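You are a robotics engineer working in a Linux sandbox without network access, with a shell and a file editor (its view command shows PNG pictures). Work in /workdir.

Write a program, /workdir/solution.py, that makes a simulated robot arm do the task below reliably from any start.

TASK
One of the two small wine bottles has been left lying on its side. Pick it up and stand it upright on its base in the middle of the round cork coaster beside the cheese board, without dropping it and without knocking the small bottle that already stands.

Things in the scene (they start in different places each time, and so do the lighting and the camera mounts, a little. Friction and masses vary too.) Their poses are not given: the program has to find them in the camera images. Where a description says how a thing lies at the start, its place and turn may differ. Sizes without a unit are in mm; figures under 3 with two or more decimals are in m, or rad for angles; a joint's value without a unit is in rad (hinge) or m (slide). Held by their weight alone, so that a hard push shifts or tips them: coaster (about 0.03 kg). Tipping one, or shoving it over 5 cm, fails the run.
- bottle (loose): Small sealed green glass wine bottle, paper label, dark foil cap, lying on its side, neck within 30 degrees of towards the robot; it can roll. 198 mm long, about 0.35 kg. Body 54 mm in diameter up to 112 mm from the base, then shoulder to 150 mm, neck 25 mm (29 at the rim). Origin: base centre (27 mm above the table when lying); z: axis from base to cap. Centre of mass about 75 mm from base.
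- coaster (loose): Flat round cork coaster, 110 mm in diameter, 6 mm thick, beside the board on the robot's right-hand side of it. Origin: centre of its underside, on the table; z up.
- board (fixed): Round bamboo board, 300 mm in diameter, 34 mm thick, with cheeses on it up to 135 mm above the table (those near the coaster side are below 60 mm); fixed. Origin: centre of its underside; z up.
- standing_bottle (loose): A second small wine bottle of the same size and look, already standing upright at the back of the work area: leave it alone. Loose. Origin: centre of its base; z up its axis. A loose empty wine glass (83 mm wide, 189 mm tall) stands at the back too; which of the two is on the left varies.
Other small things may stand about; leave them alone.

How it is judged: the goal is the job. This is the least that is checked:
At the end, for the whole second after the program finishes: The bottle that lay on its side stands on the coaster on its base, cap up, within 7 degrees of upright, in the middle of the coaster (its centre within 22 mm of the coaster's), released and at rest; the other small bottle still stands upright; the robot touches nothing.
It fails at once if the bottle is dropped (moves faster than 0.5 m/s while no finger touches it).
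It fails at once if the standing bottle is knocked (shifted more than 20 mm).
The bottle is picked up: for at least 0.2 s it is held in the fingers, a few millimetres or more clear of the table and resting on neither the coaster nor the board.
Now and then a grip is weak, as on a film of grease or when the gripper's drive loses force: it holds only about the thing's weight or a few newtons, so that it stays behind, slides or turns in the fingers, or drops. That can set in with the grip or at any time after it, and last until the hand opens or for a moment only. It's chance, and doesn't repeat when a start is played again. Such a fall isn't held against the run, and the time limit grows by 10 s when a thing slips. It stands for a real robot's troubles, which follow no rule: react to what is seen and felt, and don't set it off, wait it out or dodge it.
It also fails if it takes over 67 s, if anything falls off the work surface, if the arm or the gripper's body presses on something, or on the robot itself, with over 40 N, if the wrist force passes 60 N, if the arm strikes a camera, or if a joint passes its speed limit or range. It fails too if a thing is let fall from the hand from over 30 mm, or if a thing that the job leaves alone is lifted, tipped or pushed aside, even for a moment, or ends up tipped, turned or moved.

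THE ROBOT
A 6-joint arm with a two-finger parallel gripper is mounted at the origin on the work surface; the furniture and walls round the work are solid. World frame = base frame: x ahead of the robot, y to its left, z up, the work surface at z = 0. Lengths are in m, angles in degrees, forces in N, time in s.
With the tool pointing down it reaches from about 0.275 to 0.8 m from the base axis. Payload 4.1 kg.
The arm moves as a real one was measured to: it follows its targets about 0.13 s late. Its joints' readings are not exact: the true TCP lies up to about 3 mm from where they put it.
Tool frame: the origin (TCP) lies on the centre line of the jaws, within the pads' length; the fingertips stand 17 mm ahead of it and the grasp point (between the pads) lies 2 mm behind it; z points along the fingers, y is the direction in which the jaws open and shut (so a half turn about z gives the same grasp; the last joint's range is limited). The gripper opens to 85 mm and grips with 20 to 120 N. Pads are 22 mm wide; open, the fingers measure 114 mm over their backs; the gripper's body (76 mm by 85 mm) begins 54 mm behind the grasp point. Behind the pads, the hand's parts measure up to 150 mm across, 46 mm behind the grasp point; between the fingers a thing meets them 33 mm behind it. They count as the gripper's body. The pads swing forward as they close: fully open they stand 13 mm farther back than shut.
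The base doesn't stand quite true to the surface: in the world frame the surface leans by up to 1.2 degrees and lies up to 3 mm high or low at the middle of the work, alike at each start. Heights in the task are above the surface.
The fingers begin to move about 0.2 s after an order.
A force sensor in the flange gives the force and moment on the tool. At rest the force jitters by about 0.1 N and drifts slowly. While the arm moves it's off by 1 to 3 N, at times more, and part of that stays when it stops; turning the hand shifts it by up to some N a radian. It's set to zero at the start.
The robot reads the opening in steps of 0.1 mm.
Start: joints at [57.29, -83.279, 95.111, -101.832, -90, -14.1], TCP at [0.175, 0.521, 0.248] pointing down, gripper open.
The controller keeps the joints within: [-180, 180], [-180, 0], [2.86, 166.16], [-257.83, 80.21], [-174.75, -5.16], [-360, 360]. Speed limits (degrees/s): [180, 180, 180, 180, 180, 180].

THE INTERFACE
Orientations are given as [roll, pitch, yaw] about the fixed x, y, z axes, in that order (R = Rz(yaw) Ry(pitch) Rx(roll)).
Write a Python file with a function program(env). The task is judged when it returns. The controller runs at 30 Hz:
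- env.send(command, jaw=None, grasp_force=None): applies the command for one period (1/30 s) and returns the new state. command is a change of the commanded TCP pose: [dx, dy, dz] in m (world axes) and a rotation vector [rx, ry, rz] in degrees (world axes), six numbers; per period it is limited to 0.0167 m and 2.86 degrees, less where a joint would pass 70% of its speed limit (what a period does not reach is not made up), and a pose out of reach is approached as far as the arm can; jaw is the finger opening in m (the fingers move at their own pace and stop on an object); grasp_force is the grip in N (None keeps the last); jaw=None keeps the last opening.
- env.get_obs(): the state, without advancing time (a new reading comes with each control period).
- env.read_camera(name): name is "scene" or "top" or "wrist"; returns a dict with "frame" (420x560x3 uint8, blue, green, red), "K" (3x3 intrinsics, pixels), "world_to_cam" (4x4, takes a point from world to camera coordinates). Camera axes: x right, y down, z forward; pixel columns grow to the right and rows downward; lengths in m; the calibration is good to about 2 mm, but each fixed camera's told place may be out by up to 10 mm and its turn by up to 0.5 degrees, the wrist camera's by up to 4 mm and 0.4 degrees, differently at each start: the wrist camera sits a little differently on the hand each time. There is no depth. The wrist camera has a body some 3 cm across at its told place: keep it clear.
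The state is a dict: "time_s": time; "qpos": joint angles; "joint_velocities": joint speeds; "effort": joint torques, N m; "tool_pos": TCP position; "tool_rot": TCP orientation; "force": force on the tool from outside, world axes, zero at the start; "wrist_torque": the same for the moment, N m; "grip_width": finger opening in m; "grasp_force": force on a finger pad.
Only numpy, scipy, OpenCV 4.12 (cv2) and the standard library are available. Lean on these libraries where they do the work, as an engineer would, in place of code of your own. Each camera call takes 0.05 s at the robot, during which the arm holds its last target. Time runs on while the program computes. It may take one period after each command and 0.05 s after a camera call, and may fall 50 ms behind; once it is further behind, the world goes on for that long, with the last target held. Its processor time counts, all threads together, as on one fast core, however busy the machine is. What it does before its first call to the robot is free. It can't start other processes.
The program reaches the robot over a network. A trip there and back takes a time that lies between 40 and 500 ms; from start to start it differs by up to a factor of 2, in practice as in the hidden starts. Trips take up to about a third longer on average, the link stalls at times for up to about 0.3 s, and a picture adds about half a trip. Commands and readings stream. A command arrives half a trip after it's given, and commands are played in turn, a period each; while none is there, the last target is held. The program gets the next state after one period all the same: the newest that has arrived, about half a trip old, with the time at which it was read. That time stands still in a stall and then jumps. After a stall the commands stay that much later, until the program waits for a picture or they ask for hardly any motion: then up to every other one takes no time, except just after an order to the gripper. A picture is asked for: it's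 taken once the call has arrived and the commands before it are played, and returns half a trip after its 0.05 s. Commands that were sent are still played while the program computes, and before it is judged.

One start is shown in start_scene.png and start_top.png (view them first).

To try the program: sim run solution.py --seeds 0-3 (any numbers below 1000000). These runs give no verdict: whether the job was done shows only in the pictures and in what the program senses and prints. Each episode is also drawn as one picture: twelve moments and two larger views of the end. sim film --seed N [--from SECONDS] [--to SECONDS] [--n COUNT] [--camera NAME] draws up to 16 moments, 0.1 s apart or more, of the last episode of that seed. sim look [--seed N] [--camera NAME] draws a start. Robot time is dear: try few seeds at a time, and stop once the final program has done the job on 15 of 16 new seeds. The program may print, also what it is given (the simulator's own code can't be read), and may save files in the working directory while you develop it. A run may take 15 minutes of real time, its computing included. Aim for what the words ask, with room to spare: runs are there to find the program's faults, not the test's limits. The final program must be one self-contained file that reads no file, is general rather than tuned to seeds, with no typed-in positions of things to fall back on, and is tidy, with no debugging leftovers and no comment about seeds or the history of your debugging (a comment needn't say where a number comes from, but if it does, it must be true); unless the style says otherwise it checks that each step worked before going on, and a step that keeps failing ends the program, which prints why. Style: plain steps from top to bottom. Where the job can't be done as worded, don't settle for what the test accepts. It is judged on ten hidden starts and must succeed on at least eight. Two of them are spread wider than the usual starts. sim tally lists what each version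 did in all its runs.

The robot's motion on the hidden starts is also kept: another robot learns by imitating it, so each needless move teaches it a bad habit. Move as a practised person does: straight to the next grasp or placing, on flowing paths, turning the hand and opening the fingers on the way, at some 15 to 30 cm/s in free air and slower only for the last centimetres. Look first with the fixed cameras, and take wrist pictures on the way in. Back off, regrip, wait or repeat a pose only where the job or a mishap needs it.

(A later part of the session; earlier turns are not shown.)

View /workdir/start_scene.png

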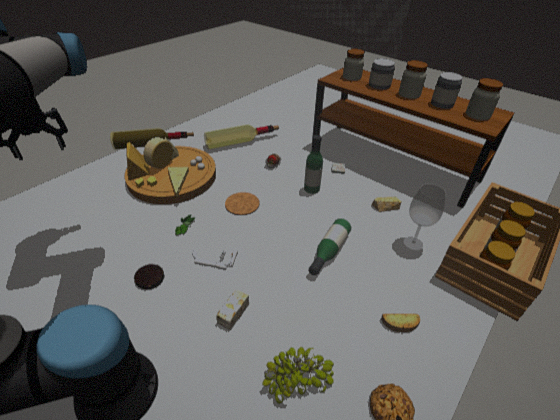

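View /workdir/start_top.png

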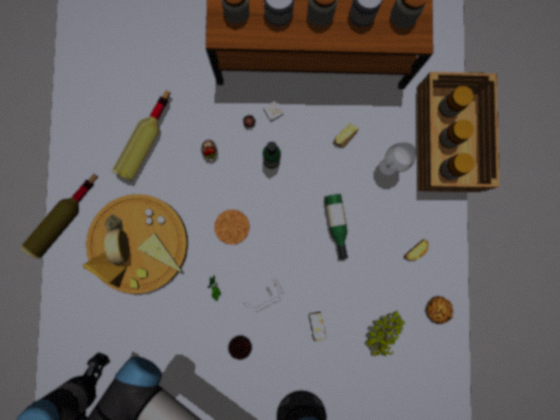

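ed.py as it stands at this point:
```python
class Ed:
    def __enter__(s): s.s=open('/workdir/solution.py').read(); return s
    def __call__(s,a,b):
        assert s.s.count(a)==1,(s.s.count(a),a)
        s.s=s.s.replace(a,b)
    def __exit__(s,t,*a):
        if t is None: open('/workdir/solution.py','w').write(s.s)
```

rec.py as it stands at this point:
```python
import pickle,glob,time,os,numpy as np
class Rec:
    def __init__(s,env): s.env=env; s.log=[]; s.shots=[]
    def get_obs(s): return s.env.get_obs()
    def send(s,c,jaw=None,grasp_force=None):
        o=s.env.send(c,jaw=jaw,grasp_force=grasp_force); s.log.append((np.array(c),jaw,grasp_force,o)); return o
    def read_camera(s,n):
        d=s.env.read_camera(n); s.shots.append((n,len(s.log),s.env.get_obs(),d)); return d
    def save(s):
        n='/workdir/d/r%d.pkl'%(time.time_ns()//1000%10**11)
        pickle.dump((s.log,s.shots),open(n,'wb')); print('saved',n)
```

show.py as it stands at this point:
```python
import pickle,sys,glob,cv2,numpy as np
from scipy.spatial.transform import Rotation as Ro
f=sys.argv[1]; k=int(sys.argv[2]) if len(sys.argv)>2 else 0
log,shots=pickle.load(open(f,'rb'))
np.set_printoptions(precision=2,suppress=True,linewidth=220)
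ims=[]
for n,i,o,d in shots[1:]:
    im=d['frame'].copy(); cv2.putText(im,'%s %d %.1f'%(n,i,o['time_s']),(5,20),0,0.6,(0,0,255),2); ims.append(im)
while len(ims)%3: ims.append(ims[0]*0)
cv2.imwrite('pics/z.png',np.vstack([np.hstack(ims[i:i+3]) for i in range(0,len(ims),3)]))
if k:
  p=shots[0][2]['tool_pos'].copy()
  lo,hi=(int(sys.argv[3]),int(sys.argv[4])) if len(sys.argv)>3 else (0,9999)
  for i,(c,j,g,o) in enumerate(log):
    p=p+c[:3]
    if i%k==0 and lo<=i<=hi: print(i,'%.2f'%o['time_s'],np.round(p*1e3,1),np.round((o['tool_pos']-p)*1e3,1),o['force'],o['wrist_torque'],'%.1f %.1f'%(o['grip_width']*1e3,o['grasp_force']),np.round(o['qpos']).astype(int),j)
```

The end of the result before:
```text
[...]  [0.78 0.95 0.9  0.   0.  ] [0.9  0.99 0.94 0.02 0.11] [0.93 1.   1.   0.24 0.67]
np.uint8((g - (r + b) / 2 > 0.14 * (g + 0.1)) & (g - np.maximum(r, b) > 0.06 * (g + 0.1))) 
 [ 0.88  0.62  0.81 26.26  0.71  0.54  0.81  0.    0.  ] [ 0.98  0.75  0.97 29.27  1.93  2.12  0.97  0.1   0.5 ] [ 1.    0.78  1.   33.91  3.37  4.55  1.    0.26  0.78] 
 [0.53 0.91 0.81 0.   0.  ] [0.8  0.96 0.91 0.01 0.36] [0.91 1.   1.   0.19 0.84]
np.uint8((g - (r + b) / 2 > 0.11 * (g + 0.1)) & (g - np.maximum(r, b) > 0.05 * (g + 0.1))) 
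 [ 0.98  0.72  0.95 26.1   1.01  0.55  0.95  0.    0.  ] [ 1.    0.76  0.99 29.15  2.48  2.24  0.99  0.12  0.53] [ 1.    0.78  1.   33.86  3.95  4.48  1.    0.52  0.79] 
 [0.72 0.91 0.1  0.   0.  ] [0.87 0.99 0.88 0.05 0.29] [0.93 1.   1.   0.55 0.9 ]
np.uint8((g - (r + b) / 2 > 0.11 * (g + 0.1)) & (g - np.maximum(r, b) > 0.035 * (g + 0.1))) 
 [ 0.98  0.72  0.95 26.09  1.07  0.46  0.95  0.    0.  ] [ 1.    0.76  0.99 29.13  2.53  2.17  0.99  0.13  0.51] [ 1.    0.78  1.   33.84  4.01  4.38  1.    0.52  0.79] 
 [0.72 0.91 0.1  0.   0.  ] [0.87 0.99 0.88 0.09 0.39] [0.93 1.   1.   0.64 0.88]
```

```bash
cd /workdir; python - <<'E'
from ed import Ed
with Ed() as R:
    R("np.uint8((g - np.maximum(r, b)) / (g + 0.1) > 0.14)","np.uint8(np.minimum((g - (r + b) / 2) / 0.11, (g - np.maximum(r, b)) / 0.07) > g + 0.1)")
    R("""    pixel = view.pixel_size(middle)

""","""    pixel = view.pixel_size(middle)
    if abs(unit(view.eye - middle) @ axis) > 0.9:
        return bottle, 0.0  # seen end on, its edges fit any green spot

""")
    R("""    return in_hand(hand, bottle) if match > 0.35 else None
""","""    if match < 0.35:
        return None
    base, axis = in_hand(hand, bottle)
    # A small turn is more likely the picture's error than a slip.
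    return base, GOOD_HOLD[1] if degrees_between(axis, GOOD_HOLD[1]) < 4.5 else axis
""")
E
cat > fault.py <<'E'
import sys; sys.path.insert(0,'/workdir')
import numpy as np, solution as S, dev, os, json
from rec import Rec
CASES=json.load(open('/workdir/cases.json'))
class Fault(Rec):
    def __init__(s,env,case):
        super().__init__(env); s.start,s.dur,s.w,s.fake=case; s.n=None; s.on=False; s.over=False
    def send(s,c,jaw=None,grasp_force=None):
        if s.n is None and s.log and s.log[-1][3]['grasp_force']>20: s.n=0; s.w0=s.log[-1][3]['grip_width']
        if s.n is not None and not s.over:
            s.n+=1
            if jaw is not None and jaw>0.06: s.over=True; s.on=False
            elif s.n==s.start: jaw=s.w0+s.w; s.on=True; print('  fault on',len(s.log))
            elif s.n==s.start+s.dur: jaw=0.0; s.on=False; s.over=True
        o=super().send(c,jaw,grasp_force)
        if s.fake and s.n is not None and not s.over: o=dict(o,grasp_force=36.)
        return o
def program(env):
    for i in range(99):
        try: os.close(os.open('/workdir/d/lock%d'%i,os.O_CREAT|os.O_EXCL)); break
        except FileExistsError: pass
    print('case',CASES[i]); env=Fault(env,CASES[i]); dev.instrument(env)
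    try: S.program(env)
    finally: env.save()
E
rm -f d/lock*; echo '[[1,999,0.0015,1],[22,999,0.001,1],[42,999,0.001,1],[45,4,0.001,1]]' > cases.json; sim run fault.py --seeds 13-16
```

```text
seed 13: ran (21.11 s, 0.14 s of it while the program computed)
  peaks (forces smoothed over 0.04 s; joint_speed as a share of its limit): {'wrist_N': 14.81, 'joint_speed': 0.44}
  printed:
    case [22, 999, 0.001, 1]
      0.85 #0 survey ((array([0.7104, 0.0005, 0.0267]), array([-0.9936,  0.1125, -0.0001])), array([0.5038, 0.1614, 0.006 ]), array([ 0.7615, -0.2981,  0.7865,  0.1269]))
      3.76 #79 see_bottle (array([ 0.7018, -0.0039,  0.0272]), array([-0.9945,  0.1044, -0.0041]))
      5.05 #118 pick 
      fault on 139
    felt the bottle slip or touch something
      7.67 #189 see_held_bottle (array([ 27.6285, -28.536 , -13.4915]), 15.5)
    try 1: the bottle has slipped in the fingers
      8.13 #195 see_held_bottle (array([ 27.3839, -28.7388, -13.8983]), 15.6)
      10.03 #252 set_down (True, array([0.5256, 0.1542, 0.117 ]))
      10.50 #258 see_held_bottle (array([ 26.7813, -29.0361, -14.5368]), 15.9)
      11.99 #293 see_bottle (array([0.5198, 0.1272, 0.0041]), array([-0.0108,  0.0129,  0.9999]))
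      12.46 #299 see_bottle (array([0.52  , 0.1272, 0.0041]), array([-0.0113,  0.0139,  0.9998]))
      14.65 #351 see_bottle (array([0.5199, 0.1284, 0.0037]), array([-0.0133,  0.0086,  0.9999]))
      15.98 #391 pick 
      16.91 #411 see_held_bottle (array([-0.6766,  0.6942, -1.6108]), 0.0)
      16.91 #411 carry 
      18.06 #446 set_down (True, array([0.4927, 0.153 , 0.0947]))
      19.74 #485 see_bottle (array([0.4924, 0.1564, 0.0036]), array([-0.0114,  0.0091,  0.9999]))
    done: the bottle stands 4 mm from the middle of the coaster
    saved /workdir/d/r21986561815.pkl
seed 14: ran (13.63 s, 0.21 s of it while the program computed)
  peaks (forces smoothed over 0.04 s; joint_speed as a share of its limit): {'wrist_N': 4.32, 'joint_speed': 0.39}
  printed:
    case [42, 999, 0.001, 1]
      0.98 #0 survey ((array([ 0.5973, -0.0336,  0.0268]), array([-0.829 , -0.5593,  0.    ])), array([0.5298, 0.262 , 0.006 ]), array([ 0.7485,  0.1529,  0.7635, -0.2271]))
      4.08 #84 see_bottle (array([ 0.597 , -0.0411,  0.0241]), array([-0.8275, -0.5615,  0.0027]))
      5.41 #124 pick 
      fault on 165
      8.34 #202 see_held_bottle (array([-11.0209,   0.3129,  21.4766]), 13.8)
      9.22 #220 see_held_bottle (array([-11.1424,   0.3422,  21.5994]), 13.9)
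      9.22 #220 carry 
      10.72 #265 set_down (True, array([0.5268, 0.2516, 0.0981]))
      12.25 #302 see_bottle (array([0.5324, 0.254 , 0.003 ]), array([-0.0118,  0.0138,  0.9998]))
    done: the bottle stands 1 mm from the middle of the coaster
    saved /workdir/d/r21976373282.pkl
seed 15: ran (19.87 s, 0.2 s of it while the program computed)
  peaks (forces smoothed over 0.04 s; joint_speed as a share of its limit): {'wrist_N': 12.51, 'joint_speed': 0.46}
  printed:
    case [1, 999, 0.0015, 1]
      0.95 #0 survey ((array([ 0.6036, -0.0514,  0.0267]), array([-0.7427,  0.6697,  0.    ])), array([0.5113, 0.1386, 0.006 ]), array([ 0.8083,  0.1173,  0.7533, -0.2927]))
      3.75 #75 see_bottle (array([ 0.6063, -0.0513,  0.0248]), array([-0.7484,  0.6633, -0.0026]))
      5.13 #116 pick 
      fault on 116
      7.57 #173 see_held_bottle None
    try 1: the bottle has left the fingers
      8.06 #179 see_held_bottle None
      9.51 #214 see_bottle None
      9.79 #214 see_bottle (array([ 0.6017, -0.0473,  0.0267]), array([-0.7396,  0.6731,  0.0001]))
      10.27 #220 see_bottle (array([ 0.6015, -0.0472,  0.0267]), array([-0.7411,  0.6714,  0.0001]))
      12.56 #276 see_bottle (array([ 0.6047, -0.0474,  0.0249]), array([-0.7387,  0.674 , -0.0018]))
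      13.88 #316 pick 
      16.07 #373 see_held_bottle (array([ 2.841 , -1.9739, -3.6261]), 0.0)
      16.07 #373 carry 
      17.00 #401 set_down (True, array([0.5135, 0.1362, 0.0975]))
      18.50 #437 see_bottle (array([0.515 , 0.1355, 0.0046]), array([-0.0155,  0.0023,  0.9999]))
    done: the bottle stands 1 mm from the middle of the coaster
    saved /workdir/d/r21988649455.pkl
seed 16: ran (12.49 s, 0.12 s of it while the program computed)
  peaks (forces smoothed over 0.04 s; joint_speed as a share of its limit): {'wrist_N': 9.65, 'joint_speed': 0.49}
  printed:
    case [45, 4, 0.001, 1]
      0.83 #0 survey ((array([ 0.5574, -0.0627,  0.0268]), array([-0.9988, -0.0488,  0.0002])), array([0.6051, 0.1138, 0.006 ]), array([ 0.7128, -0.2508,  0.7828,  0.1292]))
      3.78 #79 see_bottle (array([ 0.5611, -0.0508,  0.0252]), array([-0.9982, -0.0601, -0.001 ]))
      5.12 #119 pick 
      fault on 163
    felt the bottle slip or touch something
      7.53 #183 see_held_bottle (array([-1.6396, -0.2272,  9.227 ]), 5.0)
      8.44 #198 see_held_bottle (array([-1.6808, -0.2717,  9.0803]), 5.3)
      8.44 #198 carry 
      9.63 #234 set_down (True, array([0.6106, 0.1193, 0.1027]))
      11.12 #270 see_bottle (array([0.611 , 0.1241, 0.0076]), array([-0.0106,  0.0004,  0.9999]))
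    done: the bottle stands 4 mm from the middle of the coaster
    saved /workdir/d/r21979258229.pkl
seed 13 drawn, picture: /workdir/pics/film_33_13.png
seed 14 drawn, picture: /workdir/pics/film_33_14.png
seed 15 drawn, picture: /workdir/pics/film_33_15.png
seed 16 drawn, picture: /workdir/pics/film_33_16.png
4 run
```

View /workdir/pics/film_33_13.png

```bash
cd /workdir; python show.py d/r21988649455.pkl 3 114 176;python show.py d/r21976373282.pkl 3 160 222; python show.py d/r21986561815.pkl 3 135 260; sim tally
```

View /workdir/pics/z.png

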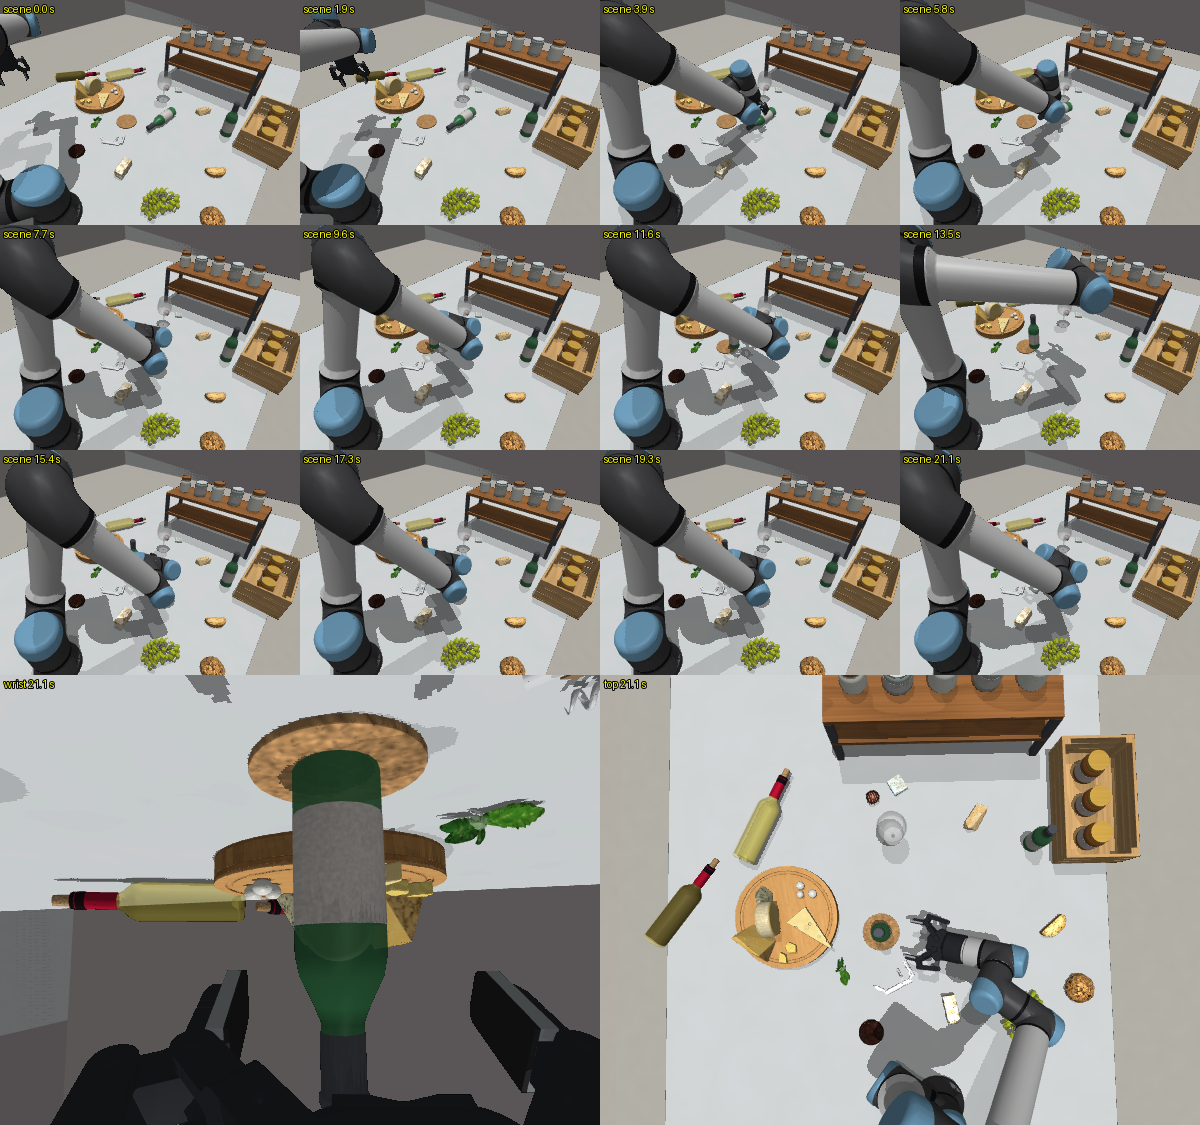

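```text
114 5.09 [538.    9.3  27.3] [-0.1 -0.1  0. ] [-1.57 -3.88  4.32] [ 0.09  0.76 -0.31] 55.4 1.0 [  -7  -69  129 -170 -104   32] None
117 5.20 [537.2  10.1  29.8] [ 1.  -0.9 -2.2] [-1.77 -2.43  5.86] [ 0.2   0.7  -0.22] 53.7 35.9 [  -7  -69  129 -170 -104   32] None
120 5.30 [534.8  12.3  36.6] [ 3.3 -3.1 -9.1] [-1.56 -2.43  5.59] [ 0.22  0.71 -0.21] 53.7 35.9 [  -7  -69  129 -170 -104   32] None
123 5.40 [530.   17.2  50.9] [  7.8  -7.8 -23.2] [ 0.74 -3.18 -1.83] [ 0.78  0.7  -0.05] 53.7 37.2 [  -7  -69  129 -170 -104   32] None
126 5.50 [523.6  25.4  71.3] [ 12.8 -14.9 -40.9] [ 0.31 -3.   -3.51] [ 0.91  0.89 -0.06] 53.7 37.3 [  -7  -70  129 -170 -104   32] None
129 5.60 [517.5  36.5  93.4] [ 16.2 -23.4 -54.6] [ 1.12 -4.71 -3.03] [ 0.52  0.57 -0.08] 55.2 0.1 [  -6  -71  129 -168 -104   33] None
132 5.70 [514.4  46.6 108.5] [ 14.6 -28.  -55. ] [ 0.19 -3.32  0.52] [ 0.55  0.51 -0.06] 55.2 0.0 [  -6  -74  129 -164 -103   34] None
135 5.81 [513.3  55.  117.9] [  9.4 -27.  -42.7] [-1.36 -4.13  1.19] [ 0.54  0.49 -0.08] 55.2 0.0 [  -6  -78  127 -158 -101   36] None
138 5.90 [513.2  62.7 124.3] [  5.2 -25.1 -31. ] [-0.33 -1.76 -0.2 ] [ 0.39  0.43 -0.05] 55.2 0.0 [  -7  -82  126 -150  -97   39] None
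141 6.00 [513.2  70.3 129.5] [  2.2 -23.2 -21.8] [-2.27 -0.71  0.28] [ 0.23  0.34 -0.07] 55.2 0.0 [  -9  -84  124 -143  -92   42] None
144 6.10 [513.1  77.8 133.7] [  0.8 -22.3 -16.5] [-0.89 -3.04 -0.19] [ 0.09  0.28 -0.07] 55.2 0.0 [ -11  -85  122 -137  -87   45] None
147 6.20 [513.1  85.4 136.8] [  0.3 -22.1 -13. ] [-0.54 -3.12  1.83] [-0.11  0.23 -0.09] 55.2 0.0 [ -13  -85  120 -132  -81   48] None
150 6.29 [513.   93.  138.9] [  0.1 -22.6 -10.3] [-0.75 -4.45  1.96] [-0.25  0.18 -0.11] 55.2 0.0 [ -14  -85  119 -128  -76   49] None
153 6.40 [513.  100.6 139.9] [ -0.1 -21.9  -6.8] [ 0.65 -5.18 -0.3 ] [-0.45  0.18 -0.09] 55.2 0.0 [ -17  -85  118 -124  -70   52] None
156 6.50 [513.  108.2 139.9] [ -0.2 -21.8  -3.8] [-0.38 -4.19 -1.2 ] [-0.6   0.16 -0.12] 55.2 0.0 [ -19  -85  118 -121  -64   53] None
159 6.57 [512.9 115.8 138.8] [ -0.2 -24.3  -1.3] [-2.14 -2.21 -0.08] [-0.72  0.18 -0.1 ] 55.2 0.0 [ -20  -84  118 -120  -60   54] None
162 6.57 [512.9 123.3 136.6] [ -0.2 -31.8   1. ] [-2.14 -2.21 -0.08] [-0.72  0.18 -0.1 ] 55.2 0.0 [ -20  -84  118 -120  -60   54] None
165 6.57 [512.8 129.4 133.1] [ -0.1 -37.9   4.5] [-2.14 -2.21 -0.08] [-0.72  0.18 -0.1 ] 55.2 0.0 [ -20  -84  118 -120  -60   54] None
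168 6.90 [512.8 133.6 127.9] [  0.  -25.9  11.7] [-1.29 -3.74  0.46] [-1.1   0.21 -0.12] 55.2 0.0 [ -24  -82  120 -115  -48   57] None
171 7.00 [512.8 135.4 120.7] [  0.2 -26.2  19.2] [-1.66 -3.21  1.6 ] [-1.    0.17 -0.12] 55.2 0.0 [ -24  -82  120 -115  -47   58] None
174 7.63 [512.8 135.5 119.3] [-0.1 -0.1  0.3] [-1.59 -2.31 -0.54] [-1.45  0.43 -0.08] 55.2 0.0 [ -28  -76  127 -115  -28   61] None
162 6.72 [509.8  61.  134.8] [ -4.3 -50.   -8.7] [-0.33  0.44 -3.98] [ 0.05  1.19 -0.  ] 53.7 37.2 [ -18  -90  138 -170  -83  -97] None
165 6.81 [511.3  78.1 136.7] [ -4.4 -51.5  -7.7] [ 0.26 -0.06 -5.64] [ 0.11  1.26 -0.  ] 53.7 37.2 [ -15  -89  139 -174  -86 -101] 0.054723999999999995
168 6.92 [512.8  95.3 138.2] [ -4.3 -50.   -6.1] [ 1.17 -0.2  -3.29] [0.16 1.37 0.  ] 53.7 37.2 [ -11  -88  140 -180  -88 -105] None
171 7.02 [514.4 112.4 139.3] [ -4.2 -50.   -4.8] [ 0.08  0.3  -2.25] [0.17 1.46 0.  ] 53.7 37.2 [  -8  -86  141 -185  -91 -110] None
174 7.10 [515.9 129.6 139.8] [ -4.5 -52.8  -3.8] [-0.36  0.54 -2.23] [ 0.19  1.54 -0.01] 53.7 37.3 [  -5  -85  141 -189  -92 -114] None
177 7.21 [517.4 146.7 140. ] [ -4.3 -51.3  -2.3] [ 1.38  0.04 -2.15] [0.21 1.62 0.04] 54.8 2.2 [  -2  -82  142 -195  -94 -120] None
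180 7.31 [519.  163.8 139.7] [ -4.3 -51.3  -0.9] [-0.18 -0.08 -1.79] [0.19 1.71 0.01] 54.8 2.6 [   0  -80  142 -200  -96 -125] None
183 7.42 [520.5 180.8 139.1] [ -4.2 -49.8   0.4] [ 0.36 -0.17 -2.3 ] [0.18 1.82 0.02] 54.8 3.1 [   3  -77  142 -205  -97 -132] None
186 7.52 [522.  197.9 137.9] [ -4.2 -49.7   1.6] [-0.61 -0.54 -2.49] [0.12 1.88 0.01] 54.8 3.1 [   5  -75  142 -210  -97 -138] None
189 7.61 [523.5 214.9 136.2] [ -4.3 -51.1   3.1] [-1.15  1.56 -2.92] [ 0.07  1.92 -0.  ] 54.8 3.1 [   7  -72  141 -214  -98 -144] None
192 7.72 [525.  231.1 133.4] [ -4.1 -48.7   5.2] [ 1.35  0.14 -2.88] [0.   1.97 0.01] 54.8 3.1 [   9  -69  141 -219  -98 -151] None
195 7.82 [526.1 243.4 129.7] [ -3.8 -44.3   7.6] [ 0.36  2.21 -2.43] [-0.07  2.03  0.05] 54.8 3.1 [  10  -67  140 -223  -97 -157] None
198 7.92 [526.8 251.3 124.8] [ -3.2 -37.1  10.9] [ 0.16  0.84 -2.48] [-0.17  2.03 -0.01] 54.8 3.1 [  11  -65  140 -226  -96 -163] None
201 8.02 [527.  253.8 119.3] [ -2.1 -24.4  13.8] [ 1.67  2.38 -0.1 ] [-0.22  2.07  0.04] 54.8 3.0 [  12  -63  139 -229  -95 -169] None
204 8.43 [527.  253.7 119.3] [-0.1 -0.1 -0.3] [ 0.32  0.33 -1.09] [-0.41  2.1  -0.02] 54.8 3.0 [  14  -58  137 -234  -93 -179] None
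207 8.53 [527.  253.2 119.6] [-0.1  0.6 -0.7] [ 0.41  0.58 -1.4 ] [-0.42  2.1  -0.01] 54.8 3.0 [  14  -58  137 -234  -93 -179] None
210 8.63 [526.9 252.5 120. ] [-0.   1.2 -1.3] [-0.12  0.54 -1.85] [-0.41  2.12 -0.02] 54.8 3.0 [  14  -58  137 -234  -93 -179] None
213 8.73 [526.9 251.7 120.5] [ 0.   1.8 -1.9] [ 1.35  0.9  -1.83] [-0.4   2.12 -0.  ] 54.8 3.0 [  14  -59  137 -232  -93 -179] None
216 8.83 [526.9 251.1 120.9] [ 0.2  1.9 -1.9] [ 0.81  1.   -1.41] [-0.41  2.04 -0.01] 54.8 3.0 [  13  -61  137 -227  -92 -178] None
219 8.93 [526.9 250.9 121. ] [ 0.3  1.5 -1.6] [ 0.87  0.73 -2.65] [-0.37  1.95 -0.01] 54.8 3.0 [  13  -64  137 -221  -92 -178] None
222 9.32 [526.9 251.1 117.8] [-0.1 -0.3  3.1] [ 0.66  0.87 -2.3 ] [-0.36  1.77 -0.02] 54.8 3.0 [  13  -70  136 -207  -91 -178] None
135 5.65 [566.1  33.  110.2] [ 25.6 -21.4 -43.8] [ 0.02  2.82 -6.81] [ 0.05  1.14 -0.1 ] 53.7 37.4 [ -14  -72  123 -164  -86   -4] None
138 5.75 [559.9  42.1 117.9] [ 21.5 -23.6 -32. ] [ 2.54  0.96 -6.72] [-0.02  1.01 -0.08] 53.7 37.5 [ -14  -75  122 -156  -84   -1] None
141 5.85 [554.5  51.2 123.5] [ 17.6 -24.1 -22.3] [ 3.02  4.38 -2.54] [-0.11  0.89 -0.1 ] 53.7 37.5 [ -15  -78  120 -148  -82    4] None
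144 5.95 [549.2  60.2 128.2] [ 15.3 -24.2 -16.6] [ 2.28  1.7  -0.19] [-0.27  0.79 -0.08] 53.7 37.4 [ -15  -79  118 -141  -79    9] None
147 6.05 [543.9  69.3 132.1] [ 14.4 -24.2 -13.4] [ 4.05  0.53 -1.45] [-0.47  0.64 -0.08] 53.7 37.4 [ -16  -80  116 -135  -76   13] None
150 6.15 [538.5  78.4 135.2] [ 14.1 -24.2 -11. ] [ 5.    0.89 -0.41] [-0.53  0.37 -0.07] 54.8 0.3 [ -17  -80  115 -129  -73   18] None
153 6.24 [533.2  87.5 137.6] [ 14.4 -24.9  -9.2] [ 4.34 -0.2  -2.64] [-0.92  0.31 -0.13] 54.8 4.4 [ -17  -80  114 -125  -70   22] None
156 6.35 [527.9  96.6 139.1] [ 13.7 -24.   -7. ] [ 4.09  1.3  -4.36] [-0.76  0.4   0.  ] 54.8 5.8 [ -18  -80  113 -121  -66   26] None
159 6.45 [522.6 105.7 139.9] [ 13.8 -24.1  -4.7] [ 5.31 -1.18 -3.32] [-1.33  0.27 -0.09] 54.8 5.8 [ -19  -80  113 -117  -62   30] None
162 6.55 [517.3 114.8 139.9] [ 13.7 -24.1  -2.7] [ 6.84 -0.94 -3.9 ] [-1.55  0.25 -0.12] 54.8 5.8 [ -20  -80  113 -114  -58   33] None
165 6.65 [512.  123.8 139.2] [ 13.7 -24.1  -0.6] [ 4.64 -1.78 -4.38] [-1.7   0.25 -0.11] 54.8 5.8 [ -21  -80  114 -112  -54   37] None
168 6.75 [506.7 132.9 137.6] [ 13.7 -24.    1.5] [ 5.22 -3.29 -3.85] [-1.87  0.25 -0.11] 54.8 5.8 [ -23  -80  115 -110  -50   40] None
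171 6.78 [501.6 141.6 134.9] [ 17.  -29.6   4.3] [ 7.06 -3.18 -4.58] [-1.88  0.27 -0.11] 54.8 5.7 [ -23  -80  116 -110  -48   42] None
174 6.96 [497.7 148.2 131. ] [ 11.7 -20.5   6.9] [ 2.52 -1.81 -7.59] [-2.09  0.46 -0.02] 54.8 3.4 [ -24  -80  119 -108  -41   48] None
177 7.05 [495.2 152.5 125.4] [ 11.7 -20.8  11.7] [ 6.42 -5.39 -4.03] [-2.08  0.45 -0.13] 54.8 2.2 [ -25  -79  120 -108  -39   49] None
180 7.15 [494.6 153.6 120.7] [  9.9 -16.5  15.7] [14.07  2.74 12.86] [ 1.69 -1.44 -1.6 ] 54.8 3.9 [ -25  -79  122 -108  -37   51] None
183 7.25 [494.6 153.6 120.7] [ 5.8 -9.7 12.6] [ 3.41 -3.73  1.16] [-1.19  0.28 -0.2 ] 54.8 0.3 [ -26  -79  124 -109  -33   54] None
186 7.36 [494.6 153.6 120.7] [ 2.4 -3.8  7.6] [ 4.6  -4.68  1.39] [-1.11  0.32 -0.15] 54.8 0.4 [ -26  -79  126 -111  -30   57] None
189 7.72 [494.6 153.6 120.7] [ 0.2 -0.1  0.3] [ 5.83 -3.74  1.64] [-0.83  0.15 -0.27] 54.8 1.2 [ -27  -78  128 -113  -29   59] None
192 7.81 [494.6 153.6 120.7] [ 0.2 -0.   0.2] [ 5.89 -3.37  1.84] [-0.8   0.15 -0.27] 54.8 1.2 [ -27  -78  128 -113  -29   59] None
195 8.17 [494.9 153.6 120.7] [-0.1 -0.   0.3] [ 5.86 -3.52  1.58] [-0.81  0.15 -0.28] 54.8 1.2 [ -27  -78  128 -113  -29   59] None
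198 8.27 [497.6 153.7 120.6] [-2.8 -0.1  0.3] [ 5.97 -3.75  2.17] [-0.81  0.15 -0.27] 54.8 1.2 [ -27  -78  128 -113  -29   59] None
201 8.37 [501.2 153.8 120.5] [-6.4 -0.1  0.4] [ 5.41 -3.46  1.31] [-0.81  0.16 -0.25] 54.8 1.2 [ -27  -77  128 -113  -29   59] None
204 8.47 [504.9 153.8 120.3] [-8.7 -0.2  0.5] [ 5.41 -2.84  1.02] [-0.75  0.12 -0.25] 54.8 1.3 [ -26  -77  127 -112  -29   60] None
207 8.56 [508.6 153.9 120.2] [-9.7 -0.3  0.6] [ 6.16 -2.35  0.69] [-0.82  0.11 -0.3 ] 54.8 1.3 [ -26  -77  127 -112  -29   61] None
210 8.67 [512.3 154.  120. ] [-9.5 -0.3  0.7] [ 6.84 -3.07  0.93] [-0.87  0.07 -0.34] 54.8 1.4 [ -26  -76  125 -111  -30   63] None
213 8.78 [516.  154.1 119.8] [-9.3 -0.3  0.7] [ 5.73 -2.7   0.67] [-0.99  0.08 -0.38] 54.8 1.4 [ -25  -76  124 -110  -30   64] None
216 8.87 [519.7 154.2 119.6] [-9.7 -0.3  0.7] [ 4.34 -3.59 -0.64] [-1.16  0.1  -0.32] 54.8 1.2 [ -25  -75  123 -109  -31   66] None
219 8.97 [523.4 154.2 119.3] [-9.4 -0.3  0.8] [ 4.16 -3.25 -2.09] [-1.4   0.21 -0.27] 54.8 0.9 [ -24  -74  121 -108  -31   67] None
222 9.07 [525.4 154.3 118.8] [-8.1 -0.2  1. ] [ 4.32 -4.01 -2.47] [-1.57  0.24 -0.21] 54.8 0.7 [ -24  -74  120 -107  -32   68] None
225 9.18 [525.4 154.3 118.8] [-4.2 -0.1  0.6] [ 4.35 -3.06 -3.  ] [-1.58  0.25 -0.22] 54.8 0.5 [ -24  -73  119 -105  -32   70] None
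228 9.27 [525.4 154.3 118.8] [-1.4 -0.1  0.4] [ 5.24 -3.85 -2.87] [-1.54  0.2  -0.28] 54.8 0.5 [ -23  -72  118 -104  -33   71] None
231 9.37 [525.4 154.3 118.8] [-0.2 -0.   0.1] [ 4.85 -3.69 -3.46] [-1.5   0.18 -0.26] 54.8 0.6 [ -23  -72  117 -104  -33   71] None
234 9.46 [525.4 154.3 118.3] [-0.  -0.   0.5] [ 5.35 -3.93 -2.2 ] [-1.48  0.18 -0.25] 54.8 0.6 [ -23  -72  117 -104  -33   71] None
237 9.57 [525.4 154.3 117.8] [ 0.1 -0.   1. ] [ 5.19 -4.35 -2.54] [-1.45  0.17 -0.26] 54.8 0.7 [ -23  -72  117 -104  -33   71] None
240 9.67 [525.4 154.3 117.3] [ 0.1 -0.1  1.3] [ 5.83 -4.05 -1.35] [-1.29  0.11 -0.32] 54.8 0.7 [ -23  -72  117 -104  -33   71] None
243 9.77 [525.4 154.3 116.8] [ 0.2 -0.1  1.5] [ 6.02 -4.15 -0.07] [-1.15  0.06 -0.37] 54.8 0.8 [ -23  -72  117 -104  -33   71] None
246 9.87 [525.4 154.3 116.3] [ 0.2 -0.1  1.5] [ 6.44 -4.03  0.26] [-1.1   0.03 -0.4 ] 54.8 0.9 [ -23  -72  117 -104  -33   71] None
249 9.97 [525.4 154.3 115.8] [ 0.2 -0.1  1.5] [ 6.39 -3.8   0.45] [-1.07  0.01 -0.42] 54.8 0.9 [ -23  -72  117 -104  -33   71] None
252 10.07 [525.6 154.2 117.1] [ 0.   0.  -0.3] [ 6.05 -3.35  0.31] [-1.04 -0.01 -0.42] 54.8 1.0 [ -23  -72  117 -104  -33   71] None
255 10.17 [525.6 154.2 117.1] [ 0.   0.  -0.8] [ 6.4  -3.62  0.52] [-1.02 -0.02 -0.43] 54.8 1.0 [ -23  -72  117 -104  -33   71] None
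258 10.53 [525.6 154.2 117.1] [-0.  -0.  -0.1] [ 4.78 -3.43 -3.24] [-1.69  0.22 -0.22] 54.8 0.7 [ -23  -72  117 -104  -33   71] 0.085
version 1, grab.py: 16 runs, on seeds 0-15; peak wrist force 0 N, highest fall 0 mm, largest shift of a thing to be left alone 0 mm
version 2, exp.py: 1 runs, on seeds 0; peak wrist force 12 N, highest fall 0 mm, largest shift of a thing to be left alone 0 mm
version 3, dev.py: 12 runs, on seeds 1-12; peak wrist force 32 N, highest fall 0 mm, largest shift of a thing to be left alone 0 mm
version 4, fault.py: 4 runs, on seeds 13-16; peak wrist force 15 N, highest fall 0 mm, largest shift of a thing to be left alone 0 mm
The program as it stands hasn't run.
```

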